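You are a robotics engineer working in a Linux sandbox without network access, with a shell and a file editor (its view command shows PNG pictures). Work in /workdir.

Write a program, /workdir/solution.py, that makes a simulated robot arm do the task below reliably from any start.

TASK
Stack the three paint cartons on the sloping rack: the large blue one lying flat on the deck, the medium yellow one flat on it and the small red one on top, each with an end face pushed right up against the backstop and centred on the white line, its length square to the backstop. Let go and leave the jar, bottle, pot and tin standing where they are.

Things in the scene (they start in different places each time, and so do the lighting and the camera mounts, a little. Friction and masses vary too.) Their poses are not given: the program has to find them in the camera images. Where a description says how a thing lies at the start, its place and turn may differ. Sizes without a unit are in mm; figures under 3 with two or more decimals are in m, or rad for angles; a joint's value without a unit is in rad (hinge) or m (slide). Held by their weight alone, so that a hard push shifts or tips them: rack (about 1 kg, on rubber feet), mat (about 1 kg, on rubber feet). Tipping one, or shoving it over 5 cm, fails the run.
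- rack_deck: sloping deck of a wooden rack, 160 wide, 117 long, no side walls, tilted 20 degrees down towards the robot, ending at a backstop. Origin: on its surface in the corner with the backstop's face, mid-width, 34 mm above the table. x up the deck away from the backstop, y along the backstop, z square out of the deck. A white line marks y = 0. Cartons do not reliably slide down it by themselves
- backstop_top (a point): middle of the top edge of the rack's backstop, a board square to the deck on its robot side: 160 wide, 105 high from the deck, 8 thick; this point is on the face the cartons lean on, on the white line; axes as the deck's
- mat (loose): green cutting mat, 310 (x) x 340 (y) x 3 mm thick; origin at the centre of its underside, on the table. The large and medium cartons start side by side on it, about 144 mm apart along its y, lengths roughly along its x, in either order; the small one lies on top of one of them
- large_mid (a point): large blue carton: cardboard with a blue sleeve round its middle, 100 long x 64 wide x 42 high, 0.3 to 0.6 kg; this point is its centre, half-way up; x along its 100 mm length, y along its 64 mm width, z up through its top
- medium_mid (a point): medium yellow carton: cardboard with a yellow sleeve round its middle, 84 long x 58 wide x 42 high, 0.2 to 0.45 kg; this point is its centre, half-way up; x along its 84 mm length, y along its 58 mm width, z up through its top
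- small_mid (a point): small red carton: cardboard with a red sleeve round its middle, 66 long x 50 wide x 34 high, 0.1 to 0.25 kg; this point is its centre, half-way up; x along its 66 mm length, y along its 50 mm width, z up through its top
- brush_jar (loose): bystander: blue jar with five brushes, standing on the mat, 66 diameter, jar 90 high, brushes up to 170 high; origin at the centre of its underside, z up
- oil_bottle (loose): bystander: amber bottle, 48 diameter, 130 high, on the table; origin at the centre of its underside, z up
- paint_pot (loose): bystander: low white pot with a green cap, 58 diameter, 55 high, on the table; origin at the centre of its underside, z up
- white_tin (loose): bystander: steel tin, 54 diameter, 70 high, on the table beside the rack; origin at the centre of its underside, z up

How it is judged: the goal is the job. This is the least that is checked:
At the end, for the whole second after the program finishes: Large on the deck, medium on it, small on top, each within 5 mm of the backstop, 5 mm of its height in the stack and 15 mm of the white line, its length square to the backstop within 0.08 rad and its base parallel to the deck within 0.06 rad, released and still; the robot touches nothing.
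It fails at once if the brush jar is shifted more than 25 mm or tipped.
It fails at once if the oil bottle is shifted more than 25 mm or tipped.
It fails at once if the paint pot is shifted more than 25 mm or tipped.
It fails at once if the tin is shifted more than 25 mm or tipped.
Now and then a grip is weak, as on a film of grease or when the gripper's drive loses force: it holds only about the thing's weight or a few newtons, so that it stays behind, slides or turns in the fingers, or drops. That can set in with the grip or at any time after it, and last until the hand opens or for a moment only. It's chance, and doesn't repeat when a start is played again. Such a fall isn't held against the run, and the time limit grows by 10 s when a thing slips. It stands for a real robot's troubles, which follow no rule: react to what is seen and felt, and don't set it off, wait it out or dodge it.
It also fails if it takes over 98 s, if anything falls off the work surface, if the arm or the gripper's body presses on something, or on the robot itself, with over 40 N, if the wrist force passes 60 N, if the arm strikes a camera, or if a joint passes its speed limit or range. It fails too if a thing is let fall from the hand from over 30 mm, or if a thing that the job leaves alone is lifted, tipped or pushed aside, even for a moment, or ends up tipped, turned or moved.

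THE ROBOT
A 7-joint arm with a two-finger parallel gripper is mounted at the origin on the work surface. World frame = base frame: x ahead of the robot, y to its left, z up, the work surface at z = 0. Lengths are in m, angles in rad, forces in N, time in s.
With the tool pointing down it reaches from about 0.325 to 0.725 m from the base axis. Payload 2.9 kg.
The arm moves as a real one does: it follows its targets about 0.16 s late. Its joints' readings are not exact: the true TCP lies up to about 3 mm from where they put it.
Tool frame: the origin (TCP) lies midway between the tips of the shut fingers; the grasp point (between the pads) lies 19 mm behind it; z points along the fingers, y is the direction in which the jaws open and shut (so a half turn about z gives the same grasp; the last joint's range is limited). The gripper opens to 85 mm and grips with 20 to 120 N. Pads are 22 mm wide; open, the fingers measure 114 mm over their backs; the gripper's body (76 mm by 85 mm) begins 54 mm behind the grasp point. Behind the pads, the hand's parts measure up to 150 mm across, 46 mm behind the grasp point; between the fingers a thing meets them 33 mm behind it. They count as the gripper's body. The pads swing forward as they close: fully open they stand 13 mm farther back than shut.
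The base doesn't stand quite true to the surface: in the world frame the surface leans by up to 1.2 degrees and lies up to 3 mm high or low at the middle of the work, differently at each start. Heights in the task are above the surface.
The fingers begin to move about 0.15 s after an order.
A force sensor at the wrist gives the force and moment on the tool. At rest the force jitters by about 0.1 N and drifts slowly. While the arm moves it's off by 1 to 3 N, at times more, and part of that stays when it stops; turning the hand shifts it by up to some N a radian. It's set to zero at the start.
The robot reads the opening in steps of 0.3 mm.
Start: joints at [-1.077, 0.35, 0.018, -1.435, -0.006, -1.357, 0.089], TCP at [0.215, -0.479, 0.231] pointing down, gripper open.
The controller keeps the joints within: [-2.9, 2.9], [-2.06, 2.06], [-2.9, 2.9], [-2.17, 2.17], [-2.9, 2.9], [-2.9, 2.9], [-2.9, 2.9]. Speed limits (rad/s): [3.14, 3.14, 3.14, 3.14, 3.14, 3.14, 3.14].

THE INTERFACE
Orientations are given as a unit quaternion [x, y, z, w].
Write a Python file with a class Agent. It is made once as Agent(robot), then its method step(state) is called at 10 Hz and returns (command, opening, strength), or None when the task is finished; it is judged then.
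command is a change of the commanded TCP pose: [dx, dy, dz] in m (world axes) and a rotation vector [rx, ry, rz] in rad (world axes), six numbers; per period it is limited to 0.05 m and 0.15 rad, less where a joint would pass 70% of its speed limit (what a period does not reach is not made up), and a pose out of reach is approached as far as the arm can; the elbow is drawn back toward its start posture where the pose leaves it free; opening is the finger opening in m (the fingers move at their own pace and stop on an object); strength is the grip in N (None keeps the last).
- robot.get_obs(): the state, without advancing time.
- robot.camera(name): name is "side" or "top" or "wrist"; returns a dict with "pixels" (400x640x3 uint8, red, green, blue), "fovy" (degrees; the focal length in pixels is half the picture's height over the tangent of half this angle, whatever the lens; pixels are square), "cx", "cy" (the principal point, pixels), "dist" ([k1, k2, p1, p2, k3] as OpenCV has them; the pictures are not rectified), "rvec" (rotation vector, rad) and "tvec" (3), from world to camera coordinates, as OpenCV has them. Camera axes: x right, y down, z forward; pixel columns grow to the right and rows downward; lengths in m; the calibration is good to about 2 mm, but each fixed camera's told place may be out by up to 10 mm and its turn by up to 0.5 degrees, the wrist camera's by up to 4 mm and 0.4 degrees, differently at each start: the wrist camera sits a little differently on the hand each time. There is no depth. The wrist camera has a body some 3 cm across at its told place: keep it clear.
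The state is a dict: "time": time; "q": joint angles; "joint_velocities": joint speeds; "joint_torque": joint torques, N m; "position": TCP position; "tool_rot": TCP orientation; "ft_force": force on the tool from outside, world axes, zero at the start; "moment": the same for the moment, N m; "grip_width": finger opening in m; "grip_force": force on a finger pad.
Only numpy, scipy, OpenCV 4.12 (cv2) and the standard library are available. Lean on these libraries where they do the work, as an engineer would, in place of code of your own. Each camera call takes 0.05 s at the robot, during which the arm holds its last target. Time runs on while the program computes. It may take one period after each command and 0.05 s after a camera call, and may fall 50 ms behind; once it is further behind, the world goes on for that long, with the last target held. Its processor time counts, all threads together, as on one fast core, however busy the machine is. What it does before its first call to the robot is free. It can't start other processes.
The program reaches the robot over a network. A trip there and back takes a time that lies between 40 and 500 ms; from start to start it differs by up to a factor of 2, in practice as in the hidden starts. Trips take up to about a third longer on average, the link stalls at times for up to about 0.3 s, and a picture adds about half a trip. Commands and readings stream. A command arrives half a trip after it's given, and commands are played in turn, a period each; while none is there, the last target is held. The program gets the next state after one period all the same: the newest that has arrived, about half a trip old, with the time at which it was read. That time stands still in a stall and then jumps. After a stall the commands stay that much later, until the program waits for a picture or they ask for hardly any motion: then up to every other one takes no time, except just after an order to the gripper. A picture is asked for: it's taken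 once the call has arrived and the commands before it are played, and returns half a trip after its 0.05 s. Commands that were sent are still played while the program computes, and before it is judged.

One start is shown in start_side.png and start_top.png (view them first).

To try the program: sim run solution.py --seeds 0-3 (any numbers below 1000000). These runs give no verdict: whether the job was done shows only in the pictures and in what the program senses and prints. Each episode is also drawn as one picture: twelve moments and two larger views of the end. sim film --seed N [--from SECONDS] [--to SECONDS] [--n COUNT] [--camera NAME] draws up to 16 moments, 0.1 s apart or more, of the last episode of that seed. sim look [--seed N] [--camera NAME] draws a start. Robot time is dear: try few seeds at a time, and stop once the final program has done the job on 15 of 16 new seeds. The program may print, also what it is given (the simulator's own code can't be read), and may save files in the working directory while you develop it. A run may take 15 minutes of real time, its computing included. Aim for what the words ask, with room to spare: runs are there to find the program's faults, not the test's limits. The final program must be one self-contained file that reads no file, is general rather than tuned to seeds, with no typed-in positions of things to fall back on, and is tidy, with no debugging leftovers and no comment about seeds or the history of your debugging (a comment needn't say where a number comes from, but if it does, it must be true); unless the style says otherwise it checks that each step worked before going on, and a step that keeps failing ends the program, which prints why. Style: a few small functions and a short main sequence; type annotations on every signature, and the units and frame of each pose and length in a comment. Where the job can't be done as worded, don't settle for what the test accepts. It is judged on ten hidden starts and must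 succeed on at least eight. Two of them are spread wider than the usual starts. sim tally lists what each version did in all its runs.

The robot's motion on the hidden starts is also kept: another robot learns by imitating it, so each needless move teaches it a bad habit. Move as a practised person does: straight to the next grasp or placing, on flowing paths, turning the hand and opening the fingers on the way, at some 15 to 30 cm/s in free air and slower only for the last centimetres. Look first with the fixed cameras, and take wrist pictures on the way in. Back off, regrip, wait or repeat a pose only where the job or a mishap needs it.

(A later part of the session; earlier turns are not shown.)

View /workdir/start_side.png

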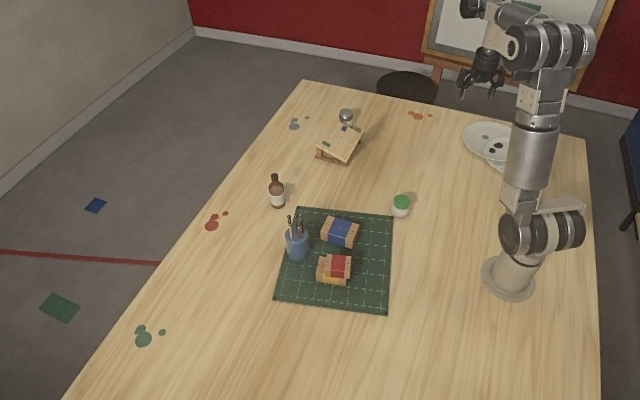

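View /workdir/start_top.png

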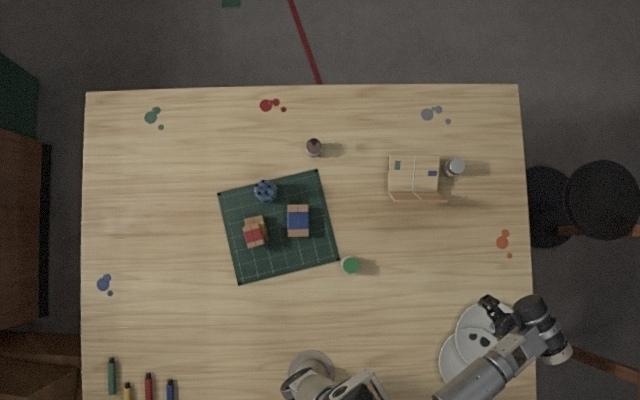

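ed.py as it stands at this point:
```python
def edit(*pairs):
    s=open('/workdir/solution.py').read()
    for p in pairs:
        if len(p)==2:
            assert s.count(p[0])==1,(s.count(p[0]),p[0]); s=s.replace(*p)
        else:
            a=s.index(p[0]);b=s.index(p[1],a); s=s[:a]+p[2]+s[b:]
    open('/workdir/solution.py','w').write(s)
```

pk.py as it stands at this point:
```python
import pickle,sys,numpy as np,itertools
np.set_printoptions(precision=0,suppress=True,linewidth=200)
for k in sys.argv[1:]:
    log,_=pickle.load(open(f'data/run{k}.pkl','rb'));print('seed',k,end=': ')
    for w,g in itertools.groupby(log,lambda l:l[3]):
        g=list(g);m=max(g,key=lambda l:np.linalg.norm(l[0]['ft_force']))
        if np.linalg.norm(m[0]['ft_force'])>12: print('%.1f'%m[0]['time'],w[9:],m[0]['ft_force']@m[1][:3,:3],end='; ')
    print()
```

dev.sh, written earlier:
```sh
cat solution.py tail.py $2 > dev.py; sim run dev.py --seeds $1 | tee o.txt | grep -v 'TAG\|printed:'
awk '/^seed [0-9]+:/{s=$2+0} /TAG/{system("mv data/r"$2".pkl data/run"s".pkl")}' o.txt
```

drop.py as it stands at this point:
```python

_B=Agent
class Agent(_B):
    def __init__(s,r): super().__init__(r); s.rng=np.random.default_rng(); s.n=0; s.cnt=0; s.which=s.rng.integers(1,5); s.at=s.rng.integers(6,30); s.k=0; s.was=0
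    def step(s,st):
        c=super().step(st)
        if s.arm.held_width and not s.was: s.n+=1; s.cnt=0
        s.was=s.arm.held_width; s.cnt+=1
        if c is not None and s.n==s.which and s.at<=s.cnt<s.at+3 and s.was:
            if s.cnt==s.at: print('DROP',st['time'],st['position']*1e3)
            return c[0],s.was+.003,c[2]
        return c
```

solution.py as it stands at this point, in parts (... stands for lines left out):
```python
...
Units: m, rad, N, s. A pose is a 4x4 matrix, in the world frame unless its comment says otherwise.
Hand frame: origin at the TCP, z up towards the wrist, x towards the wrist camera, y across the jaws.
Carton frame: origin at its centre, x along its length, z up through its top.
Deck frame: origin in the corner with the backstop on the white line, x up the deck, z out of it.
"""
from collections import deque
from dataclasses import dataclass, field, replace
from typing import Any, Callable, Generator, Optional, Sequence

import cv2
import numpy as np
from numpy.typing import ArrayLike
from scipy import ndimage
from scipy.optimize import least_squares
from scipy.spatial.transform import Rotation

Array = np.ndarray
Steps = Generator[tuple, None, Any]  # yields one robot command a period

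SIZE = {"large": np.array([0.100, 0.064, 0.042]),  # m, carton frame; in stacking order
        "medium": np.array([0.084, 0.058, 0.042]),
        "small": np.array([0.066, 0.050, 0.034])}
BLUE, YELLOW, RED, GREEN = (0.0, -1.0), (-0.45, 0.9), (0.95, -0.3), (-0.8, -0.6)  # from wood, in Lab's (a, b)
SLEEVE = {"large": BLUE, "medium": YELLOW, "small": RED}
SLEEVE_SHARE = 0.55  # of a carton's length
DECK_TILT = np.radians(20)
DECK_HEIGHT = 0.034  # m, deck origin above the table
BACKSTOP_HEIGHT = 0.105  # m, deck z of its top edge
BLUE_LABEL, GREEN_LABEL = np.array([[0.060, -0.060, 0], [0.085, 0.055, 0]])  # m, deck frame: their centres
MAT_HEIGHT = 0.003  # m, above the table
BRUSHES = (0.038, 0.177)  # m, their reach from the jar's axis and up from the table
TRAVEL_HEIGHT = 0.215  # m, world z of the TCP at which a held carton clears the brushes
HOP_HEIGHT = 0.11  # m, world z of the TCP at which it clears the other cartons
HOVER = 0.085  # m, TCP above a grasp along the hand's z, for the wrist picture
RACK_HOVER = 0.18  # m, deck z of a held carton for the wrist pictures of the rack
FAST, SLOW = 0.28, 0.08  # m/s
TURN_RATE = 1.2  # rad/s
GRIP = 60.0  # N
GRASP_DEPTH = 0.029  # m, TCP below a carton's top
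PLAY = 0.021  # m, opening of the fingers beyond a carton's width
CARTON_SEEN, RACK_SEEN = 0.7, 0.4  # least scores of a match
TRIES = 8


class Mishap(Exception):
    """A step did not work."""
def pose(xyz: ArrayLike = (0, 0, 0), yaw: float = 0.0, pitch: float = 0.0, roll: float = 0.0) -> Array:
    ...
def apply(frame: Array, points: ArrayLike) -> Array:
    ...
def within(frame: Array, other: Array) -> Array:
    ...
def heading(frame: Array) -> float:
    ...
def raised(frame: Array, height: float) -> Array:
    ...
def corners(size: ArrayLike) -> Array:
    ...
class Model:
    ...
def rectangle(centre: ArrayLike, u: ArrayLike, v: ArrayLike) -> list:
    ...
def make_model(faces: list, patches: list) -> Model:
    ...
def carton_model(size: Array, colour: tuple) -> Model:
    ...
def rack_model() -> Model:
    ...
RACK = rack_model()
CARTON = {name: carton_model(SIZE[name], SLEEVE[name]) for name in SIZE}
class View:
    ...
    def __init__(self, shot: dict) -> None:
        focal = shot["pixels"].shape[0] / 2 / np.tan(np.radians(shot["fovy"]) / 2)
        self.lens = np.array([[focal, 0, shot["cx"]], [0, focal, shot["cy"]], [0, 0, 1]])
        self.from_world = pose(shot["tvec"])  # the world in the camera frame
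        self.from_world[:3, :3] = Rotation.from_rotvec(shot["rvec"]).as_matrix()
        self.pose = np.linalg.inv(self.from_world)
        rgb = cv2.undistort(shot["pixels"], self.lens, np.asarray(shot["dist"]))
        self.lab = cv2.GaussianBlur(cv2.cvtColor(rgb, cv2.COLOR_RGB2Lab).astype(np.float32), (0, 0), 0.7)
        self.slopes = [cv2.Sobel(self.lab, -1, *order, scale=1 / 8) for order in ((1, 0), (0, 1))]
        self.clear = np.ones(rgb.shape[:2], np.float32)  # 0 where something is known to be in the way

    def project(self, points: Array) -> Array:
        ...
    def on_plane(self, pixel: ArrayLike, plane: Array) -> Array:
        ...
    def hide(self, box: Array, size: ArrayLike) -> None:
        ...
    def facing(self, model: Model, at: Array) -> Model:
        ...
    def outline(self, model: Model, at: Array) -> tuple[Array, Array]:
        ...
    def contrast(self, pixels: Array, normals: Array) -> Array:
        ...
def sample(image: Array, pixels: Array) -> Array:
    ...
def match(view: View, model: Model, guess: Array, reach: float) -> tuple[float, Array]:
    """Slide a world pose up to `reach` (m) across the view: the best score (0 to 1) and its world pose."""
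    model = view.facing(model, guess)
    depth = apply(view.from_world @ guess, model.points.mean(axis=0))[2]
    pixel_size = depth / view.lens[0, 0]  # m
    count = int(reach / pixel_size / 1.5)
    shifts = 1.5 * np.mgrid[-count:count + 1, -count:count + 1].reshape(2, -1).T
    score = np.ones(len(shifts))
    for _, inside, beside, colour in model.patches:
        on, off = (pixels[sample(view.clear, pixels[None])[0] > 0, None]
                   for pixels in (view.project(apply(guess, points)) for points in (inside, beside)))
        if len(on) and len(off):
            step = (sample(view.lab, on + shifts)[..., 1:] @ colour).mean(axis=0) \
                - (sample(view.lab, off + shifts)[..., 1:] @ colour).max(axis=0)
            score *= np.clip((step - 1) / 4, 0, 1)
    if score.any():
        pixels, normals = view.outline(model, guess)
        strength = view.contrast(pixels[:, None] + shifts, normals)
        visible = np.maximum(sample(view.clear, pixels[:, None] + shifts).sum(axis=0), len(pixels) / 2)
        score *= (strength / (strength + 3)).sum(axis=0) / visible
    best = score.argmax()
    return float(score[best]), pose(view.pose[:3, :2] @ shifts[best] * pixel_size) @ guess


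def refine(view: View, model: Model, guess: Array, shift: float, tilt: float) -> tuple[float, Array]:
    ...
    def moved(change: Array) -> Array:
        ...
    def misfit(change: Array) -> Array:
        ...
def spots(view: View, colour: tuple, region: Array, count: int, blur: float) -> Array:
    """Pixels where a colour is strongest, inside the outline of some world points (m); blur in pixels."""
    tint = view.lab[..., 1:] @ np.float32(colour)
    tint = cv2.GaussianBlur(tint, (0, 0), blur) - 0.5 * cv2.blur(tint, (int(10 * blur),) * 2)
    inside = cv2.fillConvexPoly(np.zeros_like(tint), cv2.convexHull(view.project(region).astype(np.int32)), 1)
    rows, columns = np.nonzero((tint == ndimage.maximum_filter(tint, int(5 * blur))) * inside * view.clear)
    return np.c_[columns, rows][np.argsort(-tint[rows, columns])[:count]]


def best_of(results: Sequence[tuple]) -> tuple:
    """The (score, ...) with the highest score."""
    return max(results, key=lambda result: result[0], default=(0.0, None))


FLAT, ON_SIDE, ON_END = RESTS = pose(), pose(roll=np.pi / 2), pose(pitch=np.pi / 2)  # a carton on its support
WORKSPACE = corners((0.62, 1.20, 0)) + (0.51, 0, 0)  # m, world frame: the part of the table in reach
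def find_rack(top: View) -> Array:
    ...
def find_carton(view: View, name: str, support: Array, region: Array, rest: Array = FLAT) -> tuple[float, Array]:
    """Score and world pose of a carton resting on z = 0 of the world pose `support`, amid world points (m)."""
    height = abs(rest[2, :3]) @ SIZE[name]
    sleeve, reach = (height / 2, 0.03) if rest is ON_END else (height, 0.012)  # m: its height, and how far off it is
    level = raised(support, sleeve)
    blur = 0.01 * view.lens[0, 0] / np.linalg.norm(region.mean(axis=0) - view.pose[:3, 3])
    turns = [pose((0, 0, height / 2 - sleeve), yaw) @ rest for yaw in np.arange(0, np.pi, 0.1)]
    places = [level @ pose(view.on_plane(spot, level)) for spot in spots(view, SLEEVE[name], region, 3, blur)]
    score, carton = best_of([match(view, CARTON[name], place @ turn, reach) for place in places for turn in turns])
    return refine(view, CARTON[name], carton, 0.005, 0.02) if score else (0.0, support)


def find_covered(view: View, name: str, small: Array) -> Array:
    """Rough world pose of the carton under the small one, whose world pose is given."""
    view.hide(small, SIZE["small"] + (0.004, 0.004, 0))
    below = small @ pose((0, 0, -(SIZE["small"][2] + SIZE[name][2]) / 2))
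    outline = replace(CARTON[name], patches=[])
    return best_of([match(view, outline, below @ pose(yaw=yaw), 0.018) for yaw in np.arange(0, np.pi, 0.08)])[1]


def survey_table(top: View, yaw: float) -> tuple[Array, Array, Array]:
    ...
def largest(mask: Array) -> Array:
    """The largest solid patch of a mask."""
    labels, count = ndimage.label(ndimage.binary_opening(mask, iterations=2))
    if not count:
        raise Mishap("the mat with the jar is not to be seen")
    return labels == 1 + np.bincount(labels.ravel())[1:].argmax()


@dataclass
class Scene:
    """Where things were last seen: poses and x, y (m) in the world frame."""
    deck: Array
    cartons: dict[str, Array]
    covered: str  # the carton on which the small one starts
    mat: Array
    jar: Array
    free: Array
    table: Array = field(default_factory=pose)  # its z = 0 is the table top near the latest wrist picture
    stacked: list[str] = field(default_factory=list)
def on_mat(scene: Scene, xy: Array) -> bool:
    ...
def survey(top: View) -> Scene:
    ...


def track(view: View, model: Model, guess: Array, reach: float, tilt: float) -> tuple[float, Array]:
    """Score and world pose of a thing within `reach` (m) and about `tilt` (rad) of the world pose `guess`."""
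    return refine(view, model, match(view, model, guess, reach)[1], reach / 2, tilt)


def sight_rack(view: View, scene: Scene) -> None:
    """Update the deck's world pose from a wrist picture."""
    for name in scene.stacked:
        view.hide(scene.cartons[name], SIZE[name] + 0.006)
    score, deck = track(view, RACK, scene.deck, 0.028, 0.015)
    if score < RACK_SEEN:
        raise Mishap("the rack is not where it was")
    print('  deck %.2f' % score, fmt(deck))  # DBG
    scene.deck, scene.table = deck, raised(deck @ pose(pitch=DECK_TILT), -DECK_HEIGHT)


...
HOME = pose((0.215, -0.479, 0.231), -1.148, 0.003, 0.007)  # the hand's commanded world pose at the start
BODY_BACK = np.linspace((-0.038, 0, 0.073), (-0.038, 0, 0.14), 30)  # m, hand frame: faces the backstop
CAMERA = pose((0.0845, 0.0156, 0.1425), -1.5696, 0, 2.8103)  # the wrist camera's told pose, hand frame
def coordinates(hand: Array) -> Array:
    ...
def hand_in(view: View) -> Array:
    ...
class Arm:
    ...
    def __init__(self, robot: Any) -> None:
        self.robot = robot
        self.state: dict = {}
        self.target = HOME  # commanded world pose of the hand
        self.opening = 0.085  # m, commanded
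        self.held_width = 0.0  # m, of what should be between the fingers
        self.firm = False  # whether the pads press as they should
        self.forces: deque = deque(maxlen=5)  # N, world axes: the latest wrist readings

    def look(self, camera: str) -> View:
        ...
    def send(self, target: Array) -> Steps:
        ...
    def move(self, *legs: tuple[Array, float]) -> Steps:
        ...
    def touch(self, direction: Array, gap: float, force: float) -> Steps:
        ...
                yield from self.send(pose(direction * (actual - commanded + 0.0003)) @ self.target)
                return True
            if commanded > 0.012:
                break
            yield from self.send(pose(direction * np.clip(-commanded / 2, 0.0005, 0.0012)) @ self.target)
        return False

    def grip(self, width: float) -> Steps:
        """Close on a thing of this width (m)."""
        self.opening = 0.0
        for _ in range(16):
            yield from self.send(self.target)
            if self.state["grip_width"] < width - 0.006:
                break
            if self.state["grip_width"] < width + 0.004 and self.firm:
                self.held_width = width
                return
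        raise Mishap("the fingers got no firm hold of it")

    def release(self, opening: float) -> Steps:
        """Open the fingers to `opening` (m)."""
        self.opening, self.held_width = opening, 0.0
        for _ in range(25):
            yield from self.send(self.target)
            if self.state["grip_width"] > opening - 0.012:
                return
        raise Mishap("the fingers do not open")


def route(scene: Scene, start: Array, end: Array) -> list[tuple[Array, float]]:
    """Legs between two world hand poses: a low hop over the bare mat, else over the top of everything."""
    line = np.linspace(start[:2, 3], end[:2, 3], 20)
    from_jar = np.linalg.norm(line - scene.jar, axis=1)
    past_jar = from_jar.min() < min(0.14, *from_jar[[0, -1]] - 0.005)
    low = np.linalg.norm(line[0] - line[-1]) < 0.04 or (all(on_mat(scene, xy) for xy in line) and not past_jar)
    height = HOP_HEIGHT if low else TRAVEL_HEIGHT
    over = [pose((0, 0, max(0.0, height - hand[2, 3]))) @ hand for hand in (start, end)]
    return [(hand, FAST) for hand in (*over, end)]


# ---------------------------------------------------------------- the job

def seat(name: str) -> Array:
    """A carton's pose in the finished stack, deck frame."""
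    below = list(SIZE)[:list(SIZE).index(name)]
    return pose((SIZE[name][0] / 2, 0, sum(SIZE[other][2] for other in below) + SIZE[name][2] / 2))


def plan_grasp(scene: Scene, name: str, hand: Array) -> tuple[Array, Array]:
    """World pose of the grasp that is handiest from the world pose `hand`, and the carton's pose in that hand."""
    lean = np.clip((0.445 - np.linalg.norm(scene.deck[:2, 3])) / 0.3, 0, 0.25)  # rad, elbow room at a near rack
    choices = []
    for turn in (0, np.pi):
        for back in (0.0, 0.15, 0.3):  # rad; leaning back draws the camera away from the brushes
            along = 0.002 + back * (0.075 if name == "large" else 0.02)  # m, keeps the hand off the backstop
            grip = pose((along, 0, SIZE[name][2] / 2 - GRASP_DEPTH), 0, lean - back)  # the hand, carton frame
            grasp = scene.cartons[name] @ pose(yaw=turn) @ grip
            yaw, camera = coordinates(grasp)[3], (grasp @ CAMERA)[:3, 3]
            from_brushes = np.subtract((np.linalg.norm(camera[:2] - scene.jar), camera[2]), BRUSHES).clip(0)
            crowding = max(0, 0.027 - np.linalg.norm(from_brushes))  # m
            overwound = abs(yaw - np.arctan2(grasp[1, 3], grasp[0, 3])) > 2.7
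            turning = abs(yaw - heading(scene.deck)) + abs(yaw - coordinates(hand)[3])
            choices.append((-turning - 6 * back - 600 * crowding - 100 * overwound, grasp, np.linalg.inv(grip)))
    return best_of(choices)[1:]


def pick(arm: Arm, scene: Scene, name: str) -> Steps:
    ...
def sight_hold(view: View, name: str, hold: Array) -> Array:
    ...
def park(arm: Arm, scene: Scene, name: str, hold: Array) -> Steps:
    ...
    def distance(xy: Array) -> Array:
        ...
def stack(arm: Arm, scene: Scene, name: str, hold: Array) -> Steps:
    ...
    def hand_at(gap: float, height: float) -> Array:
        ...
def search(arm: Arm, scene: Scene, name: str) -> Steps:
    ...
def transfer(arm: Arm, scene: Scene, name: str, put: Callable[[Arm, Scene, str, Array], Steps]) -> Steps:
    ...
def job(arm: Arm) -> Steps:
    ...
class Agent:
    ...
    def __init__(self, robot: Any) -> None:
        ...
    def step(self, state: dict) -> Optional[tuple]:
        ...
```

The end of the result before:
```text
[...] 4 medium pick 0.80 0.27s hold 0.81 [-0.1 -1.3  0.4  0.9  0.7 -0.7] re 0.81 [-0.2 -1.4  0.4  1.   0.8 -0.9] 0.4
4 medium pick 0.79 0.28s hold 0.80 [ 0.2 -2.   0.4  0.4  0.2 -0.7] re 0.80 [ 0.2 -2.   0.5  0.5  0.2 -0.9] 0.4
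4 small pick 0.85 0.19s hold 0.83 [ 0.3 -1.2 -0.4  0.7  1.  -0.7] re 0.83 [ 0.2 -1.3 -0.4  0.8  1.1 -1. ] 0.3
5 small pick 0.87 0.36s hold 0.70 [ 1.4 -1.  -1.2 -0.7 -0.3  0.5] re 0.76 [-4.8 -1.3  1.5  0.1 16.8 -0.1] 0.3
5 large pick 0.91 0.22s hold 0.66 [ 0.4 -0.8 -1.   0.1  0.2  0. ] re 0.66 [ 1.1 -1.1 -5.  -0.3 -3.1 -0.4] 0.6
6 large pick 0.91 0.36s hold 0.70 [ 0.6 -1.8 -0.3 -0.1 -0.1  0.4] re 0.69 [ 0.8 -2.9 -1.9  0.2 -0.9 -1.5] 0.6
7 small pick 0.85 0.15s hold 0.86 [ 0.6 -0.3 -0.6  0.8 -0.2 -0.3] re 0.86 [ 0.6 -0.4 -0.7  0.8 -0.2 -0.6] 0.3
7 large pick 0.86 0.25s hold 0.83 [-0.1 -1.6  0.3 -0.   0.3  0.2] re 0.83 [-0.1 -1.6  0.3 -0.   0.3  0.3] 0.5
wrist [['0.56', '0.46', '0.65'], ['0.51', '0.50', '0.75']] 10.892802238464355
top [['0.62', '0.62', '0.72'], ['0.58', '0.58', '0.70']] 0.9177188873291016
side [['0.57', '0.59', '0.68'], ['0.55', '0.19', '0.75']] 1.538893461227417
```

```bash
cd /workdir; python3 - <<'E'
from ed import edit
edit(
("    count = int(reach","    best = score.argmax()",'''    count = int(reach / pixel_size / 1.5)
    shifts = np.mgrid[-count:count + 1, -count:count + 1].reshape(2, -1).T.astype(np.float32) * 1.5
    score = np.ones(len(shifts))
    for _, inside, beside, colour in model.patches:
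        on, off = (pixels[sample(view.clear, pixels[None])[0] > 0, None]
                   for pixels in (view.project(apply(guess, points)) for points in (inside, beside)))
        if len(on) and len(off):
            tint = view.tints[colour]
            step = sample(tint, on + shifts).mean(axis=0) - sample(tint, off + shifts).max(axis=0)
            score *= np.clip((step - 1) / 4, 0, 1)
    likely = score > 0.7 * score.max()
    score[~likely] = 0
    if likely.any():
        pixels, normals = (rows[::3 if count > 3 else 1] for rows in view.outline(model, guess))
        pixels = pixels[:, None] + shifts[likely]
        strength = view.contrast(pixels, normals)
        visible = np.maximum(sample(view.clear, pixels).sum(axis=0), len(pixels) / 2)
        score[likely] *= (strength / (strength + 3)).sum(axis=0) / visible
'''),
("        self.clear = np.ones","        self.tints = {colour: self.lab[..., 1] * colour[0] + self.lab[..., 2] * colour[1]\n                      for colour in (BLUE, YELLOW, RED, GREEN)}\n        self.clear = np.ones"),
("    tint = view.lab[..., 1:] @ np.float32(colour)\n    tint = cv2.GaussianBlur(tint, (0, 0), blur) - 0.5 * cv2.blur(tint, (int(10 * blur),) * 2)","    tint = cv2.GaussianBlur(view.tints[colour], (0, 0), blur) - 0.5 * cv2.blur(view.tints[colour], (int(10 * blur),) * 2)"),
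("    height = abs(rest[2","def find_covered",'''    height = abs(rest[2, :3]) @ SIZE[name]
    sleeve, behind = (height / 2, 0.024) if rest is ON_END else (height, 0.0)  # m: its height, the centre behind it
    level = raised(support, sleeve)
    blur = 0.01 * view.lens[0, 0] / np.linalg.norm(region.mean(axis=0) - view.pose[:3, 3])
    turns = [pose((0, 0, height / 2 - sleeve), yaw) @ rest for yaw in np.arange(0, np.pi, 0.08)]
    matches = []
    for spot in spots(view, SLEEVE[name], region, 3, blur):
        point = view.on_plane(spot, level)
        away = (point - within(level, view.pose)[:3, 3]) * (1, 1, 0)
        place = level @ pose(point + behind * away / np.linalg.norm(away))
        matches += [match(view, CARTON[name], place @ turn, 0.012) for turn in turns]
    matches.sort(key=lambda result: -result[0])
    return best_of([refine(view, CARTON[name], carton, 0.005, 0.02) for score, carton in matches[:3] if score])


'''),
("default=(0.0, None)","default=(0.0, pose())"))
E
OMP_NUM_THREADS=1 python3 t5.py | sed 's/re 0.*//'
```

```text
[51.6 76.  73.8 93.9] [ 68.3  87.2  85.5 108.4]
0 small pick 0.91 0.09s 0 large pick 0.86 0.11s hold 0.81 [-0.1 -2.9 -0.1  0.4  0.7 -0.6] 
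0 medium pick 0.87 0.10s hold 0.81 [ 4.2 -2.3 -1.6  0.4 -0.2 -0.7] 
0 small pick 0.89 0.10s 0 small pick 0.89 0.10s hold 0.85 [ 0.3 -1.7 -0.1  0.5  0.5 -0. ] 
1 small pick 0.86 0.06s 1 large pick 0.85 0.07s hold 0.77 [ 0.1 -0.4 -0.9 -0.7 -0.1 -0.1] 
1 medium pick 0.88 0.05s hold 0.86 [-0.6 -0.3 -1.7 -0.1 -0.2 -0.2] 
1 small pick 0.82 0.07s hold 0.76 [-0.   0.9  0.9 -0.1  1.1 -0.1] 
2 large pick 0.90 0.11s hold 0.81 [ 1.1 -0.9  1.  -0.  -0.   0.3] 
2 small pick 0.88 0.07s 2 medium pick 0.86 0.10s hold 0.81 [ 0.  -0.6  0.   0.3  0.   0.2] 
2 small pick 0.86 0.10s hold 0.78 [ 0.9 -1.8  1.1  0.   0.6  0.1] 
3 large pick 0.88 0.10s hold 0.78 [ 1.4  0.3  1.4 -0.8  0.6  0.4] 
3 small pick 0.83 0.10s 3 medium pick 0.84 0.11s hold 0.77 [ 0.5 -1.4  0.5 -0.2  0.4  0.9] 
3 small pick 0.83 0.09s hold 0.79 [ 1.3  0.6 -0.1 -0.2 -0.2  1. ] 
4 large pick 0.81 0.09s hold 0.82 [-0.1  1.6 -1.2  0.2  1.5  0.1] 
4 small pick 0.82 0.09s 4 medium pick 0.86 0.11s hold 0.82 [ 0.2 -1.1 -0.   0.4  1.1 -0.6] 
4 medium pick 0.80 0.10s hold 0.81 [ 0.1 -1.5  0.8  0.8  0.5 -0.7] 
4 medium pick 0.80 0.11s hold 0.81 [-0.2 -1.3  0.3  0.9  0.7 -0.7] 
4 medium pick 0.79 0.09s hold 0.81 [ 0.2 -1.5  0.6  1.   0.4 -1. ] 
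4 small pick 0.85 0.10s hold 0.82 [-0.2 -1.6 -1.3  0.3  1.2 -1. ] 
5 small pick 0.87 0.13s hold 0.70 [ 1.4 -1.  -1.1 -0.7 -0.2  0.6] 
5 large pick 0.91 0.06s hold 0.66 [ 0.4 -0.8 -1.1  0.1  0.2  0. ] 
6 large pick 0.91 0.09s hold 0.70 [ 0.6 -1.8 -0.3 -0.2 -0.1  0.4] 
7 small pick 0.85 0.05s hold 0.86 [ 0.6 -0.3 -0.7  0.8 -0.2 -0.3] 
7 large pick 0.89 0.10s hold 0.83 [ 0.3 -1.1  0.7  0.7 -0.2 -0.2] 
wrist [['0.58', '0.50', '0.54'], ['0.51', '0.52', '0.82']] 0.6583731174468994
top [['0.64', '0.63', '0.68'], ['0.58', '0.59', '0.65']] 0.47004199028015137
side [['0.59', '0.59', '0.70'], ['0.55', '0.66', '0.76']] 0.5106728076934814
```

```bash
cd /workdir; python3 - <<'E'
from ed import edit
edit(
("RACK_HOVER = 0.18  # m, deck z of a held carton for the wrist pictures of the rack\n",""),
("    stacked: list[str]","    rack_sighted: bool = False  # by the wrist camera\n    stacked: list[str]"),
("    scene.deck, scene.table = deck, raised","    scene.deck, scene.rack_sighted = deck, True\n    scene.table = raised"),
("    def grip(","def route(",'''    def grip(self, width: float) -> Steps:
        """Close on a thing of this width (m); if the hold is slack, open and close again."""
        for _ in range(3):
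            self.opening, closed_at = 0.0, np.inf
            for _ in range(20):
                yield from self.send(self.target)
                if abs(self.state["grip_width"] - width) < 0.004 and self.firm:
                    self.held_width = width
                    return
                if self.state["grip_width"] < width + 0.004:
                    closed_at = min(closed_at, self.state["time"])
                if self.state["time"] > closed_at + 0.25:
                    break
            missed = abs(self.state["grip_width"] - width) > 0.004
            yield from self.release(width + PLAY)
            if missed:
                break
        raise Mishap("the fingers got no firm hold of it")

    def release(self, opening: float) -> Steps:
        """Open the fingers to `opening` (m), and go on from where the hand is if it fell short of its commands."""
        self.opening, self.held_width = opening, 0.0
        for _ in range(25):
            yield from self.send(self.target)
            if self.state["grip_width"] > opening - 0.012:
                break
        else:
            raise Mishap("the fingers do not open")
        if (abs(coordinates(self.hand()) - coordinates(self.target)) > np.repeat([0.008, 0.04], 3)).any():
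            print('  RESYNC', fmt(within(self.target, self.hand())))  # DBG
            self.target = self.hand()


'''),
("    def look(",'''    def hand(self) -> Array:
        """The hand's world pose as last read."""
        hand = pose(self.state["position"], roll=np.pi)
        hand[:3, :3] = Rotation.from_quat(self.state["tool_rot"]).as_matrix() @ hand[:3, :3]
        return hand

    def look('''),
("def plan_grasp(","def job(",'''def as_it_rests(scene: Scene, name: str) -> tuple[Array, Array]:
    """World pose and size (m) of a carton in a frame with z up and y across the faces to grip."""
    carton = scene.cartons[name]
    rest = max(RESTS, key=lambda rest: (carton @ rest.T)[2, 2])
    return carton @ rest.T, abs(rest[:3, :3]) @ SIZE[name]


def plan_grasp(scene: Scene, name: str, hand: Array) -> Array:
    """World pose of the handiest grasp, coming from the world pose `hand`, that keeps the camera clear."""
    box, size = as_it_rests(scene, name)
    lean = np.clip((0.445 - np.linalg.norm(scene.deck[:2, 3])) / 0.3, 0, 0.25)  # rad, elbow room at a near rack
    choices = []
    for turn, back in product((0, np.pi), (0, 0.15, 0.3)):  # rad; leaning back draws the camera in
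        along = 0.002 + back * (0.075 if name == "large" else 0.02)  # m, keeps the hand off the backstop
        grasp = box @ pose(yaw=turn) @ pose((along, 0, size[2] / 2 - GRASP_DEPTH), 0, lean - back)
        yaw, camera = coordinates(grasp)[3], (grasp @ CAMERA)[:3, 3]
        from_brushes = np.subtract((np.linalg.norm(camera[:2] - scene.jar), camera[2]), BRUSHES).clip(0)
        crowding = max(0, 0.027 - np.linalg.norm(from_brushes))  # m
        overwound = abs(yaw - np.arctan2(grasp[1, 3], grasp[0, 3])) > 2.7
        backwards = box[2, 2] < 0.97 and abs(yaw - heading(scene.deck)) > np.pi / 2  # on the rack
        turning = abs(yaw - heading(scene.deck)) + abs(yaw - coordinates(hand)[3])
        choices.append((-turning - 6 * back - 600 * crowding - 100 * (overwound or backwards), grasp))
    return best_of(choices)[1]


def pick(arm: Arm, scene: Scene, name: str) -> Steps:
    """Take hold of a carton, with a look on the way in; returns its pose in the hand frame."""
    box, size = as_it_rests(scene, name)
    rest = within(box, scene.cartons[name])
    arm.opening = size[1] + PLAY
    yield from arm.move(*route(scene, arm.target, raised(plan_grasp(scene, name, arm.target), HOVER)))
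    view = arm.look("wrist")
    score, carton = find_carton(view, name, raised(box, -size[2] / 2), apply(box, corners(0.07)), rest)
    print('%.1f' % arm.state['time'], name, 'score %.2f' % score, fmt(within(scene.cartons[name], carton)))  # DBG
    if score < CARTON_SEEN:
        raise Mishap("it is not where it was")
    scene.cartons[name], support = carton, raised(carton @ rest.T.round(), -size[2] / 2)
    if support[2, 2] > 0.99:
        under = SIZE["large"][2] if support[2, 3] > 0.024 else 0.0  # m, another carton
        scene.table = raised(support, -under - MAT_HEIGHT * on_mat(scene, support[:2, 3]))
        if under and scene.covered:
            scene.cartons[scene.covered] = find_covered(view, scene.covered, carton)
    grasp = plan_grasp(scene, name, arm.target)
    print('  cam-jar %.3f' % np.linalg.norm((grasp @ CAMERA)[:2, 3] - scene.jar), fmt(grasp))  # DBG
    yield from arm.move((raised(grasp, 0.065), FAST), (raised(grasp, 0.025), FAST), (grasp, SLOW))
    yield from arm.grip(size[1])
    holds = [within(arm.hand(), support @ pose(yaw=turn) @ within(support, carton)) for turn in (0, np.pi)]
    return max(holds, key=np.trace)


def sight_hold(view: View, name: str, hold: Array) -> Array:
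    """The held carton's pose in the hand frame, where it was at `hold` before any slip."""
    hand, model = hand_in(view), CARTON[name]
    fits = [track(view, model, hand @ hold, 0.006, 0.04)]
    if fits[0][0] < CARTON_SEEN:
        slips = [pose((0, 0, 0.018 - slide), 0, turn) @ pose((0, 0, -0.018))  # about the middle of the pads
                 for slide, turn in product(np.arange(0, 0.022, 0.007), np.arange(-0.9, 0.91, 0.1))]
        guess = best_of([match(view, model, hand @ slip @ hold, 0.005) for slip in slips])[1]
        score, carton = refine(view, model, guess, 0.005, 0.06)
        fits.append((score - 0.06, carton))
    print('  hold', *['%.2f %s' % (s, fmt(within(hand @ hold, c))) for s, c in fits])  # DBG
    return within(hand, best_of(fits)[1])


def free_place(scene: Scene, name: str, near: Array, elbow_room: float) -> Array:
    """A free place close to `near` (m, world x, y), with `elbow_room` (m) to its right as the base sees it."""
    def distance(xy: Array) -> Array:
        return np.linalg.norm(scene.free - xy, axis=1)

    crowded = (distance(scene.jar) < 0.16) | (distance(scene.deck[:2, 3]) < 0.22)
    for other in set(SIZE) - {name}:
        crowded |= distance(scene.cartons[other][:2, 3]) < 0.11
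    right = scene.free[:, ::-1] * (1, -1) / distance(np.zeros(2))[:, None]
    places = KDTree(scene.free[~crowded])
    for share in (0.5, 1.0):
        crowded |= places.query(scene.free + share * elbow_room * right, distance_upper_bound=0.02)[0] > 0.01
    if crowded.all():
        raise Mishap("there is no room to set it down")
    return scene.free[np.where(crowded, np.inf, distance(near) + 0.3 * distance(scene.deck[:2, 3])).argmin()]


def park(arm: Arm, scene: Scene, name: str, hold: Array) -> Steps:
    """Set the held carton (pose `hold`, hand frame) down nearby; one on its side or end is tipped to lie flat."""
    fallen = abs(hold[2, 2]) < 0.35
    xy = free_place(scene, name, arm.target[:2, 3], 0.14 * fallen)
    bearing = np.arctan2(xy[1], xy[0])
    if not fallen:
        hand = pose((*xy, 0), heading(scene.deck), np.clip(np.arcsin(hold[2, 0]), -0.35, 0.35))
    elif abs(hold[2, 1]) > 0.7:
        hand = pose((*xy, 0), bearing, roll=0.9)
    else:
        hand = pose((*xy, 0), bearing + np.pi / 2, -1.1)
    lowest = apply(within(scene.table, hand @ hold), corners(SIZE[name]))[:, 2].min()  # m, above the table
    hand[2, 3] += MAT_HEIGHT * on_mat(scene, xy) - lowest
    high, near, low = (pose((0, 0, height)) @ hand for height in (HOVER, 0.03, 0.009))
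    yield from arm.move(*route(scene, arm.target, high), (near, FAST), (low, SLOW))
    if not (yield from arm.touch(np.array([0, 0, -1]), 0.007, 2.0)) and arm.firm:
        raise Mishap("the table was not felt")
    print('  parked', fmt(within(hand, arm.target))[:3], fmt(hand))  # DBG
    scene.cartons[name] = arm.target @ hold
    yield from arm.release(FULL_OPENING if fallen else SIZE[name][1] + PLAY)
    if fallen:
        yield from arm.move((raised(arm.target, 0.05), SLOW))


def stack(arm: Arm, scene: Scene, name: str, hold: Array) -> Steps:
    """Put the held carton (pose `hold`, hand frame) on its seat, against the backstop, and check it."""
    def hand_at(gap: float, height: float) -> Array:
        """World hand pose with the carton off its seat by `gap` and `height` (m, deck x and z)."""
        return scene.deck @ pose((gap, 0, height)) @ seat(name) @ np.linalg.inv(hold)

    if not scene.rack_sighted:
        beside = 0.19 if within(scene.deck, arm.target)[1, 3] > 0 else -0.13  # m, deck y: the carton hides little
        yield from arm.move(*route(scene, arm.target, scene.deck @ pose((0.09, beside, 0.17))))
        view = arm.look("wrist")
        sight_rack(view, scene, name, hand_in(view) @ hold)
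    yield from arm.move(*route(scene, arm.target, hand_at(0.022, 0.045)))
    hold, before = sight_hold(arm.look("wrist"), name, hold), hold
    body = apply(within(scene.deck, hand_at(0, 0)), BODY_BACK)
    if hold[2, 2] < 0.9 or ((body[:, 0] < 0.001) & (body[:, 2] < BACKSTOP_HEIGHT)).any():
        yield from park(arm, scene, name, hold)
        raise Mishap("it had turned too far in the fingers")
    gap = 0.005 if np.allclose(apply(hold, corners(0.06)), apply(before, corners(0.06)), atol=0.005) else 0.01  # m
    yield from arm.move((hand_at(0.014, 0.022), FAST), (hand_at(gap, gap), SLOW))
    yield from arm.touch(-scene.deck[:3, 0], gap + 0.002, 2.0)
    yield from arm.touch(-scene.deck[:3, 2], gap, 3.5)
    print('%.1f' % arm.state['time'], '  touch', fmt(within(scene.deck @ seat(name), arm.target @ hold))[:3], gap, 'body %.3f' % body[body[:, 2] < BACKSTOP_HEIGHT + 0.003, 0].min(initial=1))  # DBG
    yield from arm.release(SIZE[name][1] + PLAY)
    yield from arm.move((hand_at(0.004, 0.04), FAST), (scene.deck @ pose((0.055, 0, 0.165)), FAST))
    check_seated(arm.look("wrist"), scene, name)


def check_seated(view: View, scene: Scene, name: str) -> None:
    """Make sure from a wrist picture that a carton lies on its seat."""
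    score, carton = track(view, CARTON[name], scene.deck @ seat(name), 0.012, 0.02)
    scene.cartons[name] = carton
    sight_rack(view, scene, name, carton)
    error = within(scene.deck @ seat(name), carton)  # the carton in the frame of its seat
    print('  PLACED %.2f' % score, fmt(error))  # DBG
    if score < 0.6 or (abs(error[:3, 3]) > (0.0035, 0.01, 0.007)).any() or abs(heading(error)) > 0.05:
        raise Mishap("it is not seated squarely against the backstop")


def search(arm: Arm, scene: Scene, name: str) -> Steps:
    """Find a carton again, however it lies: from above the mishap, or else with the fixed cameras."""
    def anyhow(view: View, region: Array) -> tuple[float, Array]:
        supports = [pose((0, 0, MAT_HEIGHT)), pose((0, 0, MAT_HEIGHT + SIZE["large"][2])), scene.deck]
        supports += [raised(scene.cartons[other], SIZE[other][2] / 2) for other in scene.stacked]
        return best_of([find_carton(view, name, on, region, rest) for on, rest in product(supports, RESTS)])

    arm.opening, xy = SIZE[name][1] + PLAY, arm.state["position"][:2]
    for _ in range(2):
        yield from arm.move(*route(scene, arm.target, pose((*xy, TRAVEL_HEIGHT), heading(arm.target))))
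        score, carton = anyhow(arm.look("wrist"), corners((0.36, 0.36, 0)) + (*xy, 0))
        print('  search', score, fmt(carton))  # DBG
        if score > CARTON_SEEN:
            scene.cartons[name] = carton
            return
        xy = best_of([anyhow(arm.look(camera), WORKSPACE) for camera in ("top", "side")])[1][:2, 3]
        if not 0.3 < np.linalg.norm(xy) < 0.74:
            break
    raise Mishap("it is not to be seen within reach")


def transfer(arm: Arm, scene: Scene, name: str, put: Callable[[Arm, Scene, str, Array], Steps]) -> Steps:
    """Pick a carton and put it down; after a mishap, look where it is and carry on from there."""
    for attempt in range(TRIES):
        try:
            if not arm.held_width:
                if attempt:
                    yield from search(arm, scene, name)
                hold = yield from pick(arm, scene, name)
            elif put is park:
                hold = sight_hold(arm.look("wrist"), name, hold)
            if hold[2, 2] > 0.85:
                return (yield from put(arm, scene, name, hold))
            yield from park(arm, scene, name, hold)
        except Mishap as mishap:
            print(f"{arm.state['time']:.1f} s, {name} carton: {mishap}")
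    raise Mishap(f"{TRIES} tries with the {name} carton failed")


'''),
("def sight_rack","    score, deck = track",'''def sight_rack(view: View, scene: Scene, name: str, carton: Array) -> None:
    """Update the deck's world pose from a wrist picture in which the named carton is at the given world pose."""
    view.hide(carton, SIZE[name] + 0.004)
    for other in scene.stacked:
        view.hide(scene.cartons[other], SIZE[other] + 0.006)
'''),
("if rest is ON_END else","if abs(rest[2, 0]) > 0.5 else"),
("    rest = within(box, scene.cartons[name])\n","    rest = within(box, scene.cartons[name]).round()\n"),("rest.T.round()","rest.T"),
("PLAY = 0.021","FULL_OPENING = 0.085  # m\nPLAY = 0.021"),("self.opening = 0.085","self.opening = FULL_OPENING"),
("from typing","from itertools import product\nfrom typing"),("from scipy.spatial.t","from scipy.spatial import KDTree\nfrom scipy.spatial.t"))
E
sed -i 's/integers(6,30)/integers(8,24)/' drop.py; bash dev.sh 4-7 drop.py | grep -v 'cam-jar'; python3 pk.py 4 5 6 7
```

```text
seed 4: ran (55.67 s, 1.93 s of it while the program computed)
  peaks (forces smoothed over 0.04 s; joint_speed as a share of its limit): {'wrist_N': 14.9, 'joint_speed': 0.28}
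    3.6 large score 0.81 [-6.  -0.7 -1.7 -0.   0.1 -0. ]
      deck 0.82 [ 470.4 -231.9   32.7  -14.9  -19.1    0.3]
      hold 0.83 [-0.   0.8 -0.7  0.3  1.4 -0.4]
    11.5   touch [2.4 0.  1.6] 0.005 body 0.011
      deck 0.81 [ 472.5 -233.    34.1  -14.7  -19.4    0.3]
      PLACED 0.82 [ 0.8  3.4  1.5 -0.5 -0.4  0.2]
    15.6 small score 0.81 [  -4.4    0.2   -4.8 -179.5    0.8    0. ]
    DROP 18.125 [541.9 216.  104.2]
    18.4 s, small carton: the grip changed, so it may have shifted in the fingers
      hold 0.00 [ 6.2  5.3 -2.6  1.5 -1.2 -0.3] 0.61 [  7.2  -2.4   0.6   2.2 -51.4  -2. ]
    19.0 s, small carton: it slipped out of the fingers
      search 0.8853186368942261 [488.1 158.6  20.7 150.9   0.3   0.2]
    21.9 small score 0.84 [-0.3  2.1 -3.   0.  -0.6 -0.1]
    23.8 s, small carton: the grip changed, so it may have shifted in the fingers
      hold 0.74 [ 1.5  0.5  0.3 -0.4  0.7 -0.1]
    24.5 s, small carton: it slipped out of the fingers
      search 0.8917925357818604 [486.2 157.6  18.7 151.2   0.   -0.1]
    27.0 small score 0.85 [-0.5  1.1 -0.2 -0.2 -1.2 -0. ]
      parked [-0.  -0.  -0.5] [475.  175.    8.5 -14.7  -0.3   0. ]
    33.5 medium score 0.87 [ 0.2 -0.7 -0.6  0.2  0.3 -0.5]
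      hold 0.78 [ 0.6 -1.  -0.8  0.9  0.3 -1.4]
    41.8   touch [-0.1 -0.  -0.5] 0.005 body 1.000
      deck 0.78 [ 472.6 -233.1   34.2  -14.7  -19.4    0.3]
      PLACED 0.81 [ 0.4  3.8 -0.6 -0.1  0.2 -0.4]
    45.8 small score 0.86 [ 1.6  2.  -0.4  0.6  0.6  0.3]
      hold 0.81 [-0.  -1.2 -0.8  0.1  1.2 -0.5]
    53.0   touch [-0.3  0.   0.5] 0.005 body 1.000
      deck 0.78 [ 472.4 -233.1   34.4  -14.7  -19.3    0.5]
      PLACED 0.82 [-0.2  1.5 -0.8 -0.5  0.4 -0.5]
seed 5: ran (53.71 s, 3.25 s of it while the program computed)
  peaks (forces smoothed over 0.04 s; joint_speed as a share of its limit): {'wrist_N': 22.57, 'joint_speed': 0.29}
    3.2 small score 0.87 [-5.   0.4 -5.1 -0.2 -0.5 -0.6]
      parked [-0.  -0.  -0.1] [420.   15.    4.9  -8.   -8.8   0. ]
    9.9 large score 0.91 [ -2.4  -2.2   7.3 174.3   0.1   0.1]
    DROP 13.225 [515.5  38.6 221.1]
    13.5 s, large carton: the grip changed, so it may have shifted in the fingers
    13.9 s, large carton: it slipped out of the fingers
      search 0.6079223155975342 [ 317.8   57.7   92.3  -96.6   89.1 -154.2]
      search 0.7944697141647339 [307.7 210.   22.2 146.9  -0.4  -0.2]
    20.1 large score 0.80 [  0.3   2.2  -2.1 179.5   1.5   0.4]
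      deck 0.72 [430.8 322.8  38.   -8.  -18.8   0.7]
      hold 0.72 [ 1.5  0.  -1.4 -0.5 -3.   0.2]
    28.2   touch [ 0.2 -0.  -0.9] 0.005 body 0.016
      deck 0.68 [429.4 322.5  37.4  -8.4 -19.2   1. ]
      PLACED 0.82 [ 0.1 -1.8 -1.7  0.5  0.  -0.3]
    32.5 medium score 0.78 [-10.1   3.9  -3.4 178.   -0.    0.5]
      hold 0.69 [-2.1  1.2  0.1  0.9  0.5 -0.2] 0.60 [ 10.4  -4.5   1.    2.8 -52.5  -2.5]
    39.9   touch [2.  0.  4.9] 0.005 body 1.000
      deck 0.65 [429.5 322.2  36.5  -8.4 -19.5   1. ]
      PLACED 0.82 [-0.2 -1.6 -1.9 -0.2 -0.1  0. ]
    43.3 small score 0.82 [ 0.5 -0.1 -0.2  0.1  0.   0.4]
      hold 0.79 [-0.5 -1.1 -1.3  0.2 -0.5 -0.3]
    51.0   touch [-0.1  0.  -1.7] 0.005 body 1.000
      deck 0.64 [429.8 321.9  35.4  -8.3 -19.6   1.4]
      PLACED 0.81 [ 0.3  2.2  0.1 -0.4 -0.3 -0. ]
seed 6: ran (57.13 s, 1.52 s of it while the program computed)
  peaks (forces smoothed over 0.04 s; joint_speed as a share of its limit): {'wrist_N': 32.41, 'joint_speed': 0.65}
    3.6 large score 0.91 [ 4.3  2.5  3.7 -0.8  1.   1. ]
      deck 0.76 [ 478.2 -339.5   34.1   -5.   -19.6    0.5]
      hold 0.66 [ 0.9 -3.3  0.4 -0.1 -0.7 -0.2] 0.62 [ 0.5 -2.7 -2.7  0.  -0.7 -1.4]
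    11.8   touch [ 1.1 -0.   2.9] 0.005 body 0.006
      deck 0.78 [ 479.7 -339.6   35.6   -4.7  -20.7    0.9]
      PLACED 0.79 [ 0.5  6.4  0.4 -0.4  2.1 -0.3]
    16.3 small score 0.84 [ 4.4  0.1  5.5 -1.6  0.9 -0.1]
    DROP 19.8583 [359.3 138.1  59.1]
    20.4 s, small carton: the grip changed, so it may have shifted in the fingers
      hold 0.64 [ 4.9 -2.7 -2.4 -1.2  0.8  0. ] 0.72 [-1.9 -2.7 -0.1 -1.2 22.6 -1. ]
    20.8 s, small carton: the grip changed, so it may have shifted in the fingers
      hold 0.78 [ 0.  -0.1 -0.2  0.  -0.2 -0.2]
      parked [ 4.4  0.  12.1] [355.  135.   16.9  -4.7 -20.1   0. ]
      RESYNC [-5.   1.6  2.1 -0.5  4.3 -0.2]
    24.6 medium score 0.82 [-10.2   9.8   2.9 129.6   0.6   0.3]
      hold 0.79 [-1.4 -2.6 -0.6  0.4  0.9 -0.2]
    33.6   touch [ 0.7 -0.   1. ] 0.005 body 1.000
      deck 0.77 [ 479.6 -339.5   35.8   -4.7  -19.8    0.7]
      PLACED 0.76 [ 1.  -0.4  0.8 -0.1  0.2 -0.1]
    37.6 small score 0.82 [  3.3   4.3 -10.3 179.2   0.4   0.2]
      hold 0.81 [ 1.9 -1.5  1.1  1.1  0.6  0.9]
    45.0   touch [ 5.4 -0.   4.4] 0.005 body 1.000
      deck 0.76 [ 479.7 -339.4   36.1   -4.7  -19.8    0.6]
      PLACED 0.73 [ 4.5 -2.1  0.8 -1.4  1.4  0.2]
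    46.2 s, small carton: it is not seated squarely against the backstop
      search 0.7769346237182617 [ 481.2 -341.1  144.   173.5   19.1   -1.3]
    49.2 small score 0.77 [   0.8    0.8    0.  -180.     1.1   -0.3]
      hold 0.79 [ 0.2 -2.7  0.1  0.4 -0.9 -0.6]
    54.4   touch [-0.1  0.   0.1] 0.005 body 1.000
      deck 0.76 [ 479.5 -339.3   36.1   -4.7  -19.7    0.6]
      PLACED 0.78 [ 1.1  0.9  0.6  0.1  0.3 -0.5]
seed 7: ran (49.43 s, 1.71 s of it while the program computed)
  peaks (forces smoothed over 0.04 s; joint_speed as a share of its limit): {'wrist_N': 19.49, 'joint_speed': 0.46}
    3.2 small score 0.86 [   1.     2.4   -2.1 -179.1    0.2   -0.1]
    DROP 6.8417 [533.1  31.2  89.9]
    7.1 s, small carton: the grip changed, so it may have shifted in the fingers
      hold 0.59 [-1.8  0.6 -1.1  1.5  0.5  1.6] 0.62 [ -3.4   1.1 -11.8   0.2  28.7  -0.5]
    7.6 s, small carton: the grip changed, so it may have shifted in the fingers
      hold 0.66 [-2.1  0.9 -1.1  1.9  0.3  0.2] 0.66 [  3.5   0.4   1.9   0.5 -18.6  -0.1]
      parked [ 1.4 -0.   3.8] [530.   30.   23.4  -8.9 -20.1   0. ]
    12.3 large score 0.89 [ -0.3   1.1  -0.5 178.6   0.    0.5]
      deck 0.83 [377.9 253.4  38.8  -9.8 -19.8   0.8]
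      hold 0.84 [ 0.  -1.1 -0.   0.4 -0.1 -0.3]
    20.9   touch [-0.1  0.  -1.6] 0.005 body 0.014
      deck 0.81 [376.9 252.   36.9 -10.  -19.8   0.9]
      PLACED 0.85 [ 0.9  3.1  1.5 -0.3 -0.6  0.1]
    25.4 medium score 0.84 [  0.3  -1.3  -4.7 178.5   0.1  -0.2]
      hold 0.80 [ 2.6  2.4  0.1 -0.8 -0.7  2.6]
    32.7   touch [2.8 0.  2.6] 0.005 body 1.000
      deck 0.81 [376.9 252.   36.3 -10.  -19.9   1. ]
      PLACED 0.84 [-0.1 -4.8 -1.2 -0.2  0.3 -0.4]
    35.8 small score 0.68 [  11.1    0.2   -5.  -179.2    0.2   -0.1]
    35.8 s, small carton: it is not where it was
      search 0.8034529685974121 [536.8  30.9  17.2 174.    0.4  -0.3]
    39.2 small score 0.79 [-0.   0.1 -0.8  0.4 -0.2  0.2]
      hold 0.83 [0.5 0.7 0.9 0.3 0.7 0.7]
    46.5   touch [ 0.4  0.  -0. ] 0.005 body 1.000
      deck 0.79 [376.9 252.   36.8 -10.1 -19.9   1.4]
      PLACED 0.81 [ 0.4  1.4  0.7 -0.1  0.7 -0.2]
seed 4 drawn, picture: /workdir/pics/film_55_4.png
seed 5 drawn, picture: /workdir/pics/film_55_5.png
seed 6 drawn, picture: /workdir/pics/film_55_6.png
seed 7 drawn, picture: /workdir/pics/film_55_7.png
4 run
seed 4: 11.6 stack/release [ 2.  1. 13.]; 42.1 stack/release [ 0.  4. 14.]; 53.2 stack/release [-2.  2. 12.]; 
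seed 5: 21.9 stack/move [-1.  1. 14.]; 34.4 stack/move [-5.  1. 20.]; 40.0 stack/release [ 4. -0. 15.]; 
seed 6: 11.7 stack/touch [ 2.  5. 15.]; 12.1 stack/release [ 2.  8. 24.]; 20.8 park/move [-6. -0. 32.]; 22.8 park/release [ 3.  3. 25.]; 44.9 stack/touch [-0.  5. 26.]; 45.1 stack/release [-1.  7. 29.]; 54.6 stack/release [ 0.  3. 12.]; 
seed 7: 14.2 stack/move [-0. -0. 14.]; 46.6 stack/release [ 1. -6. 18.];
```

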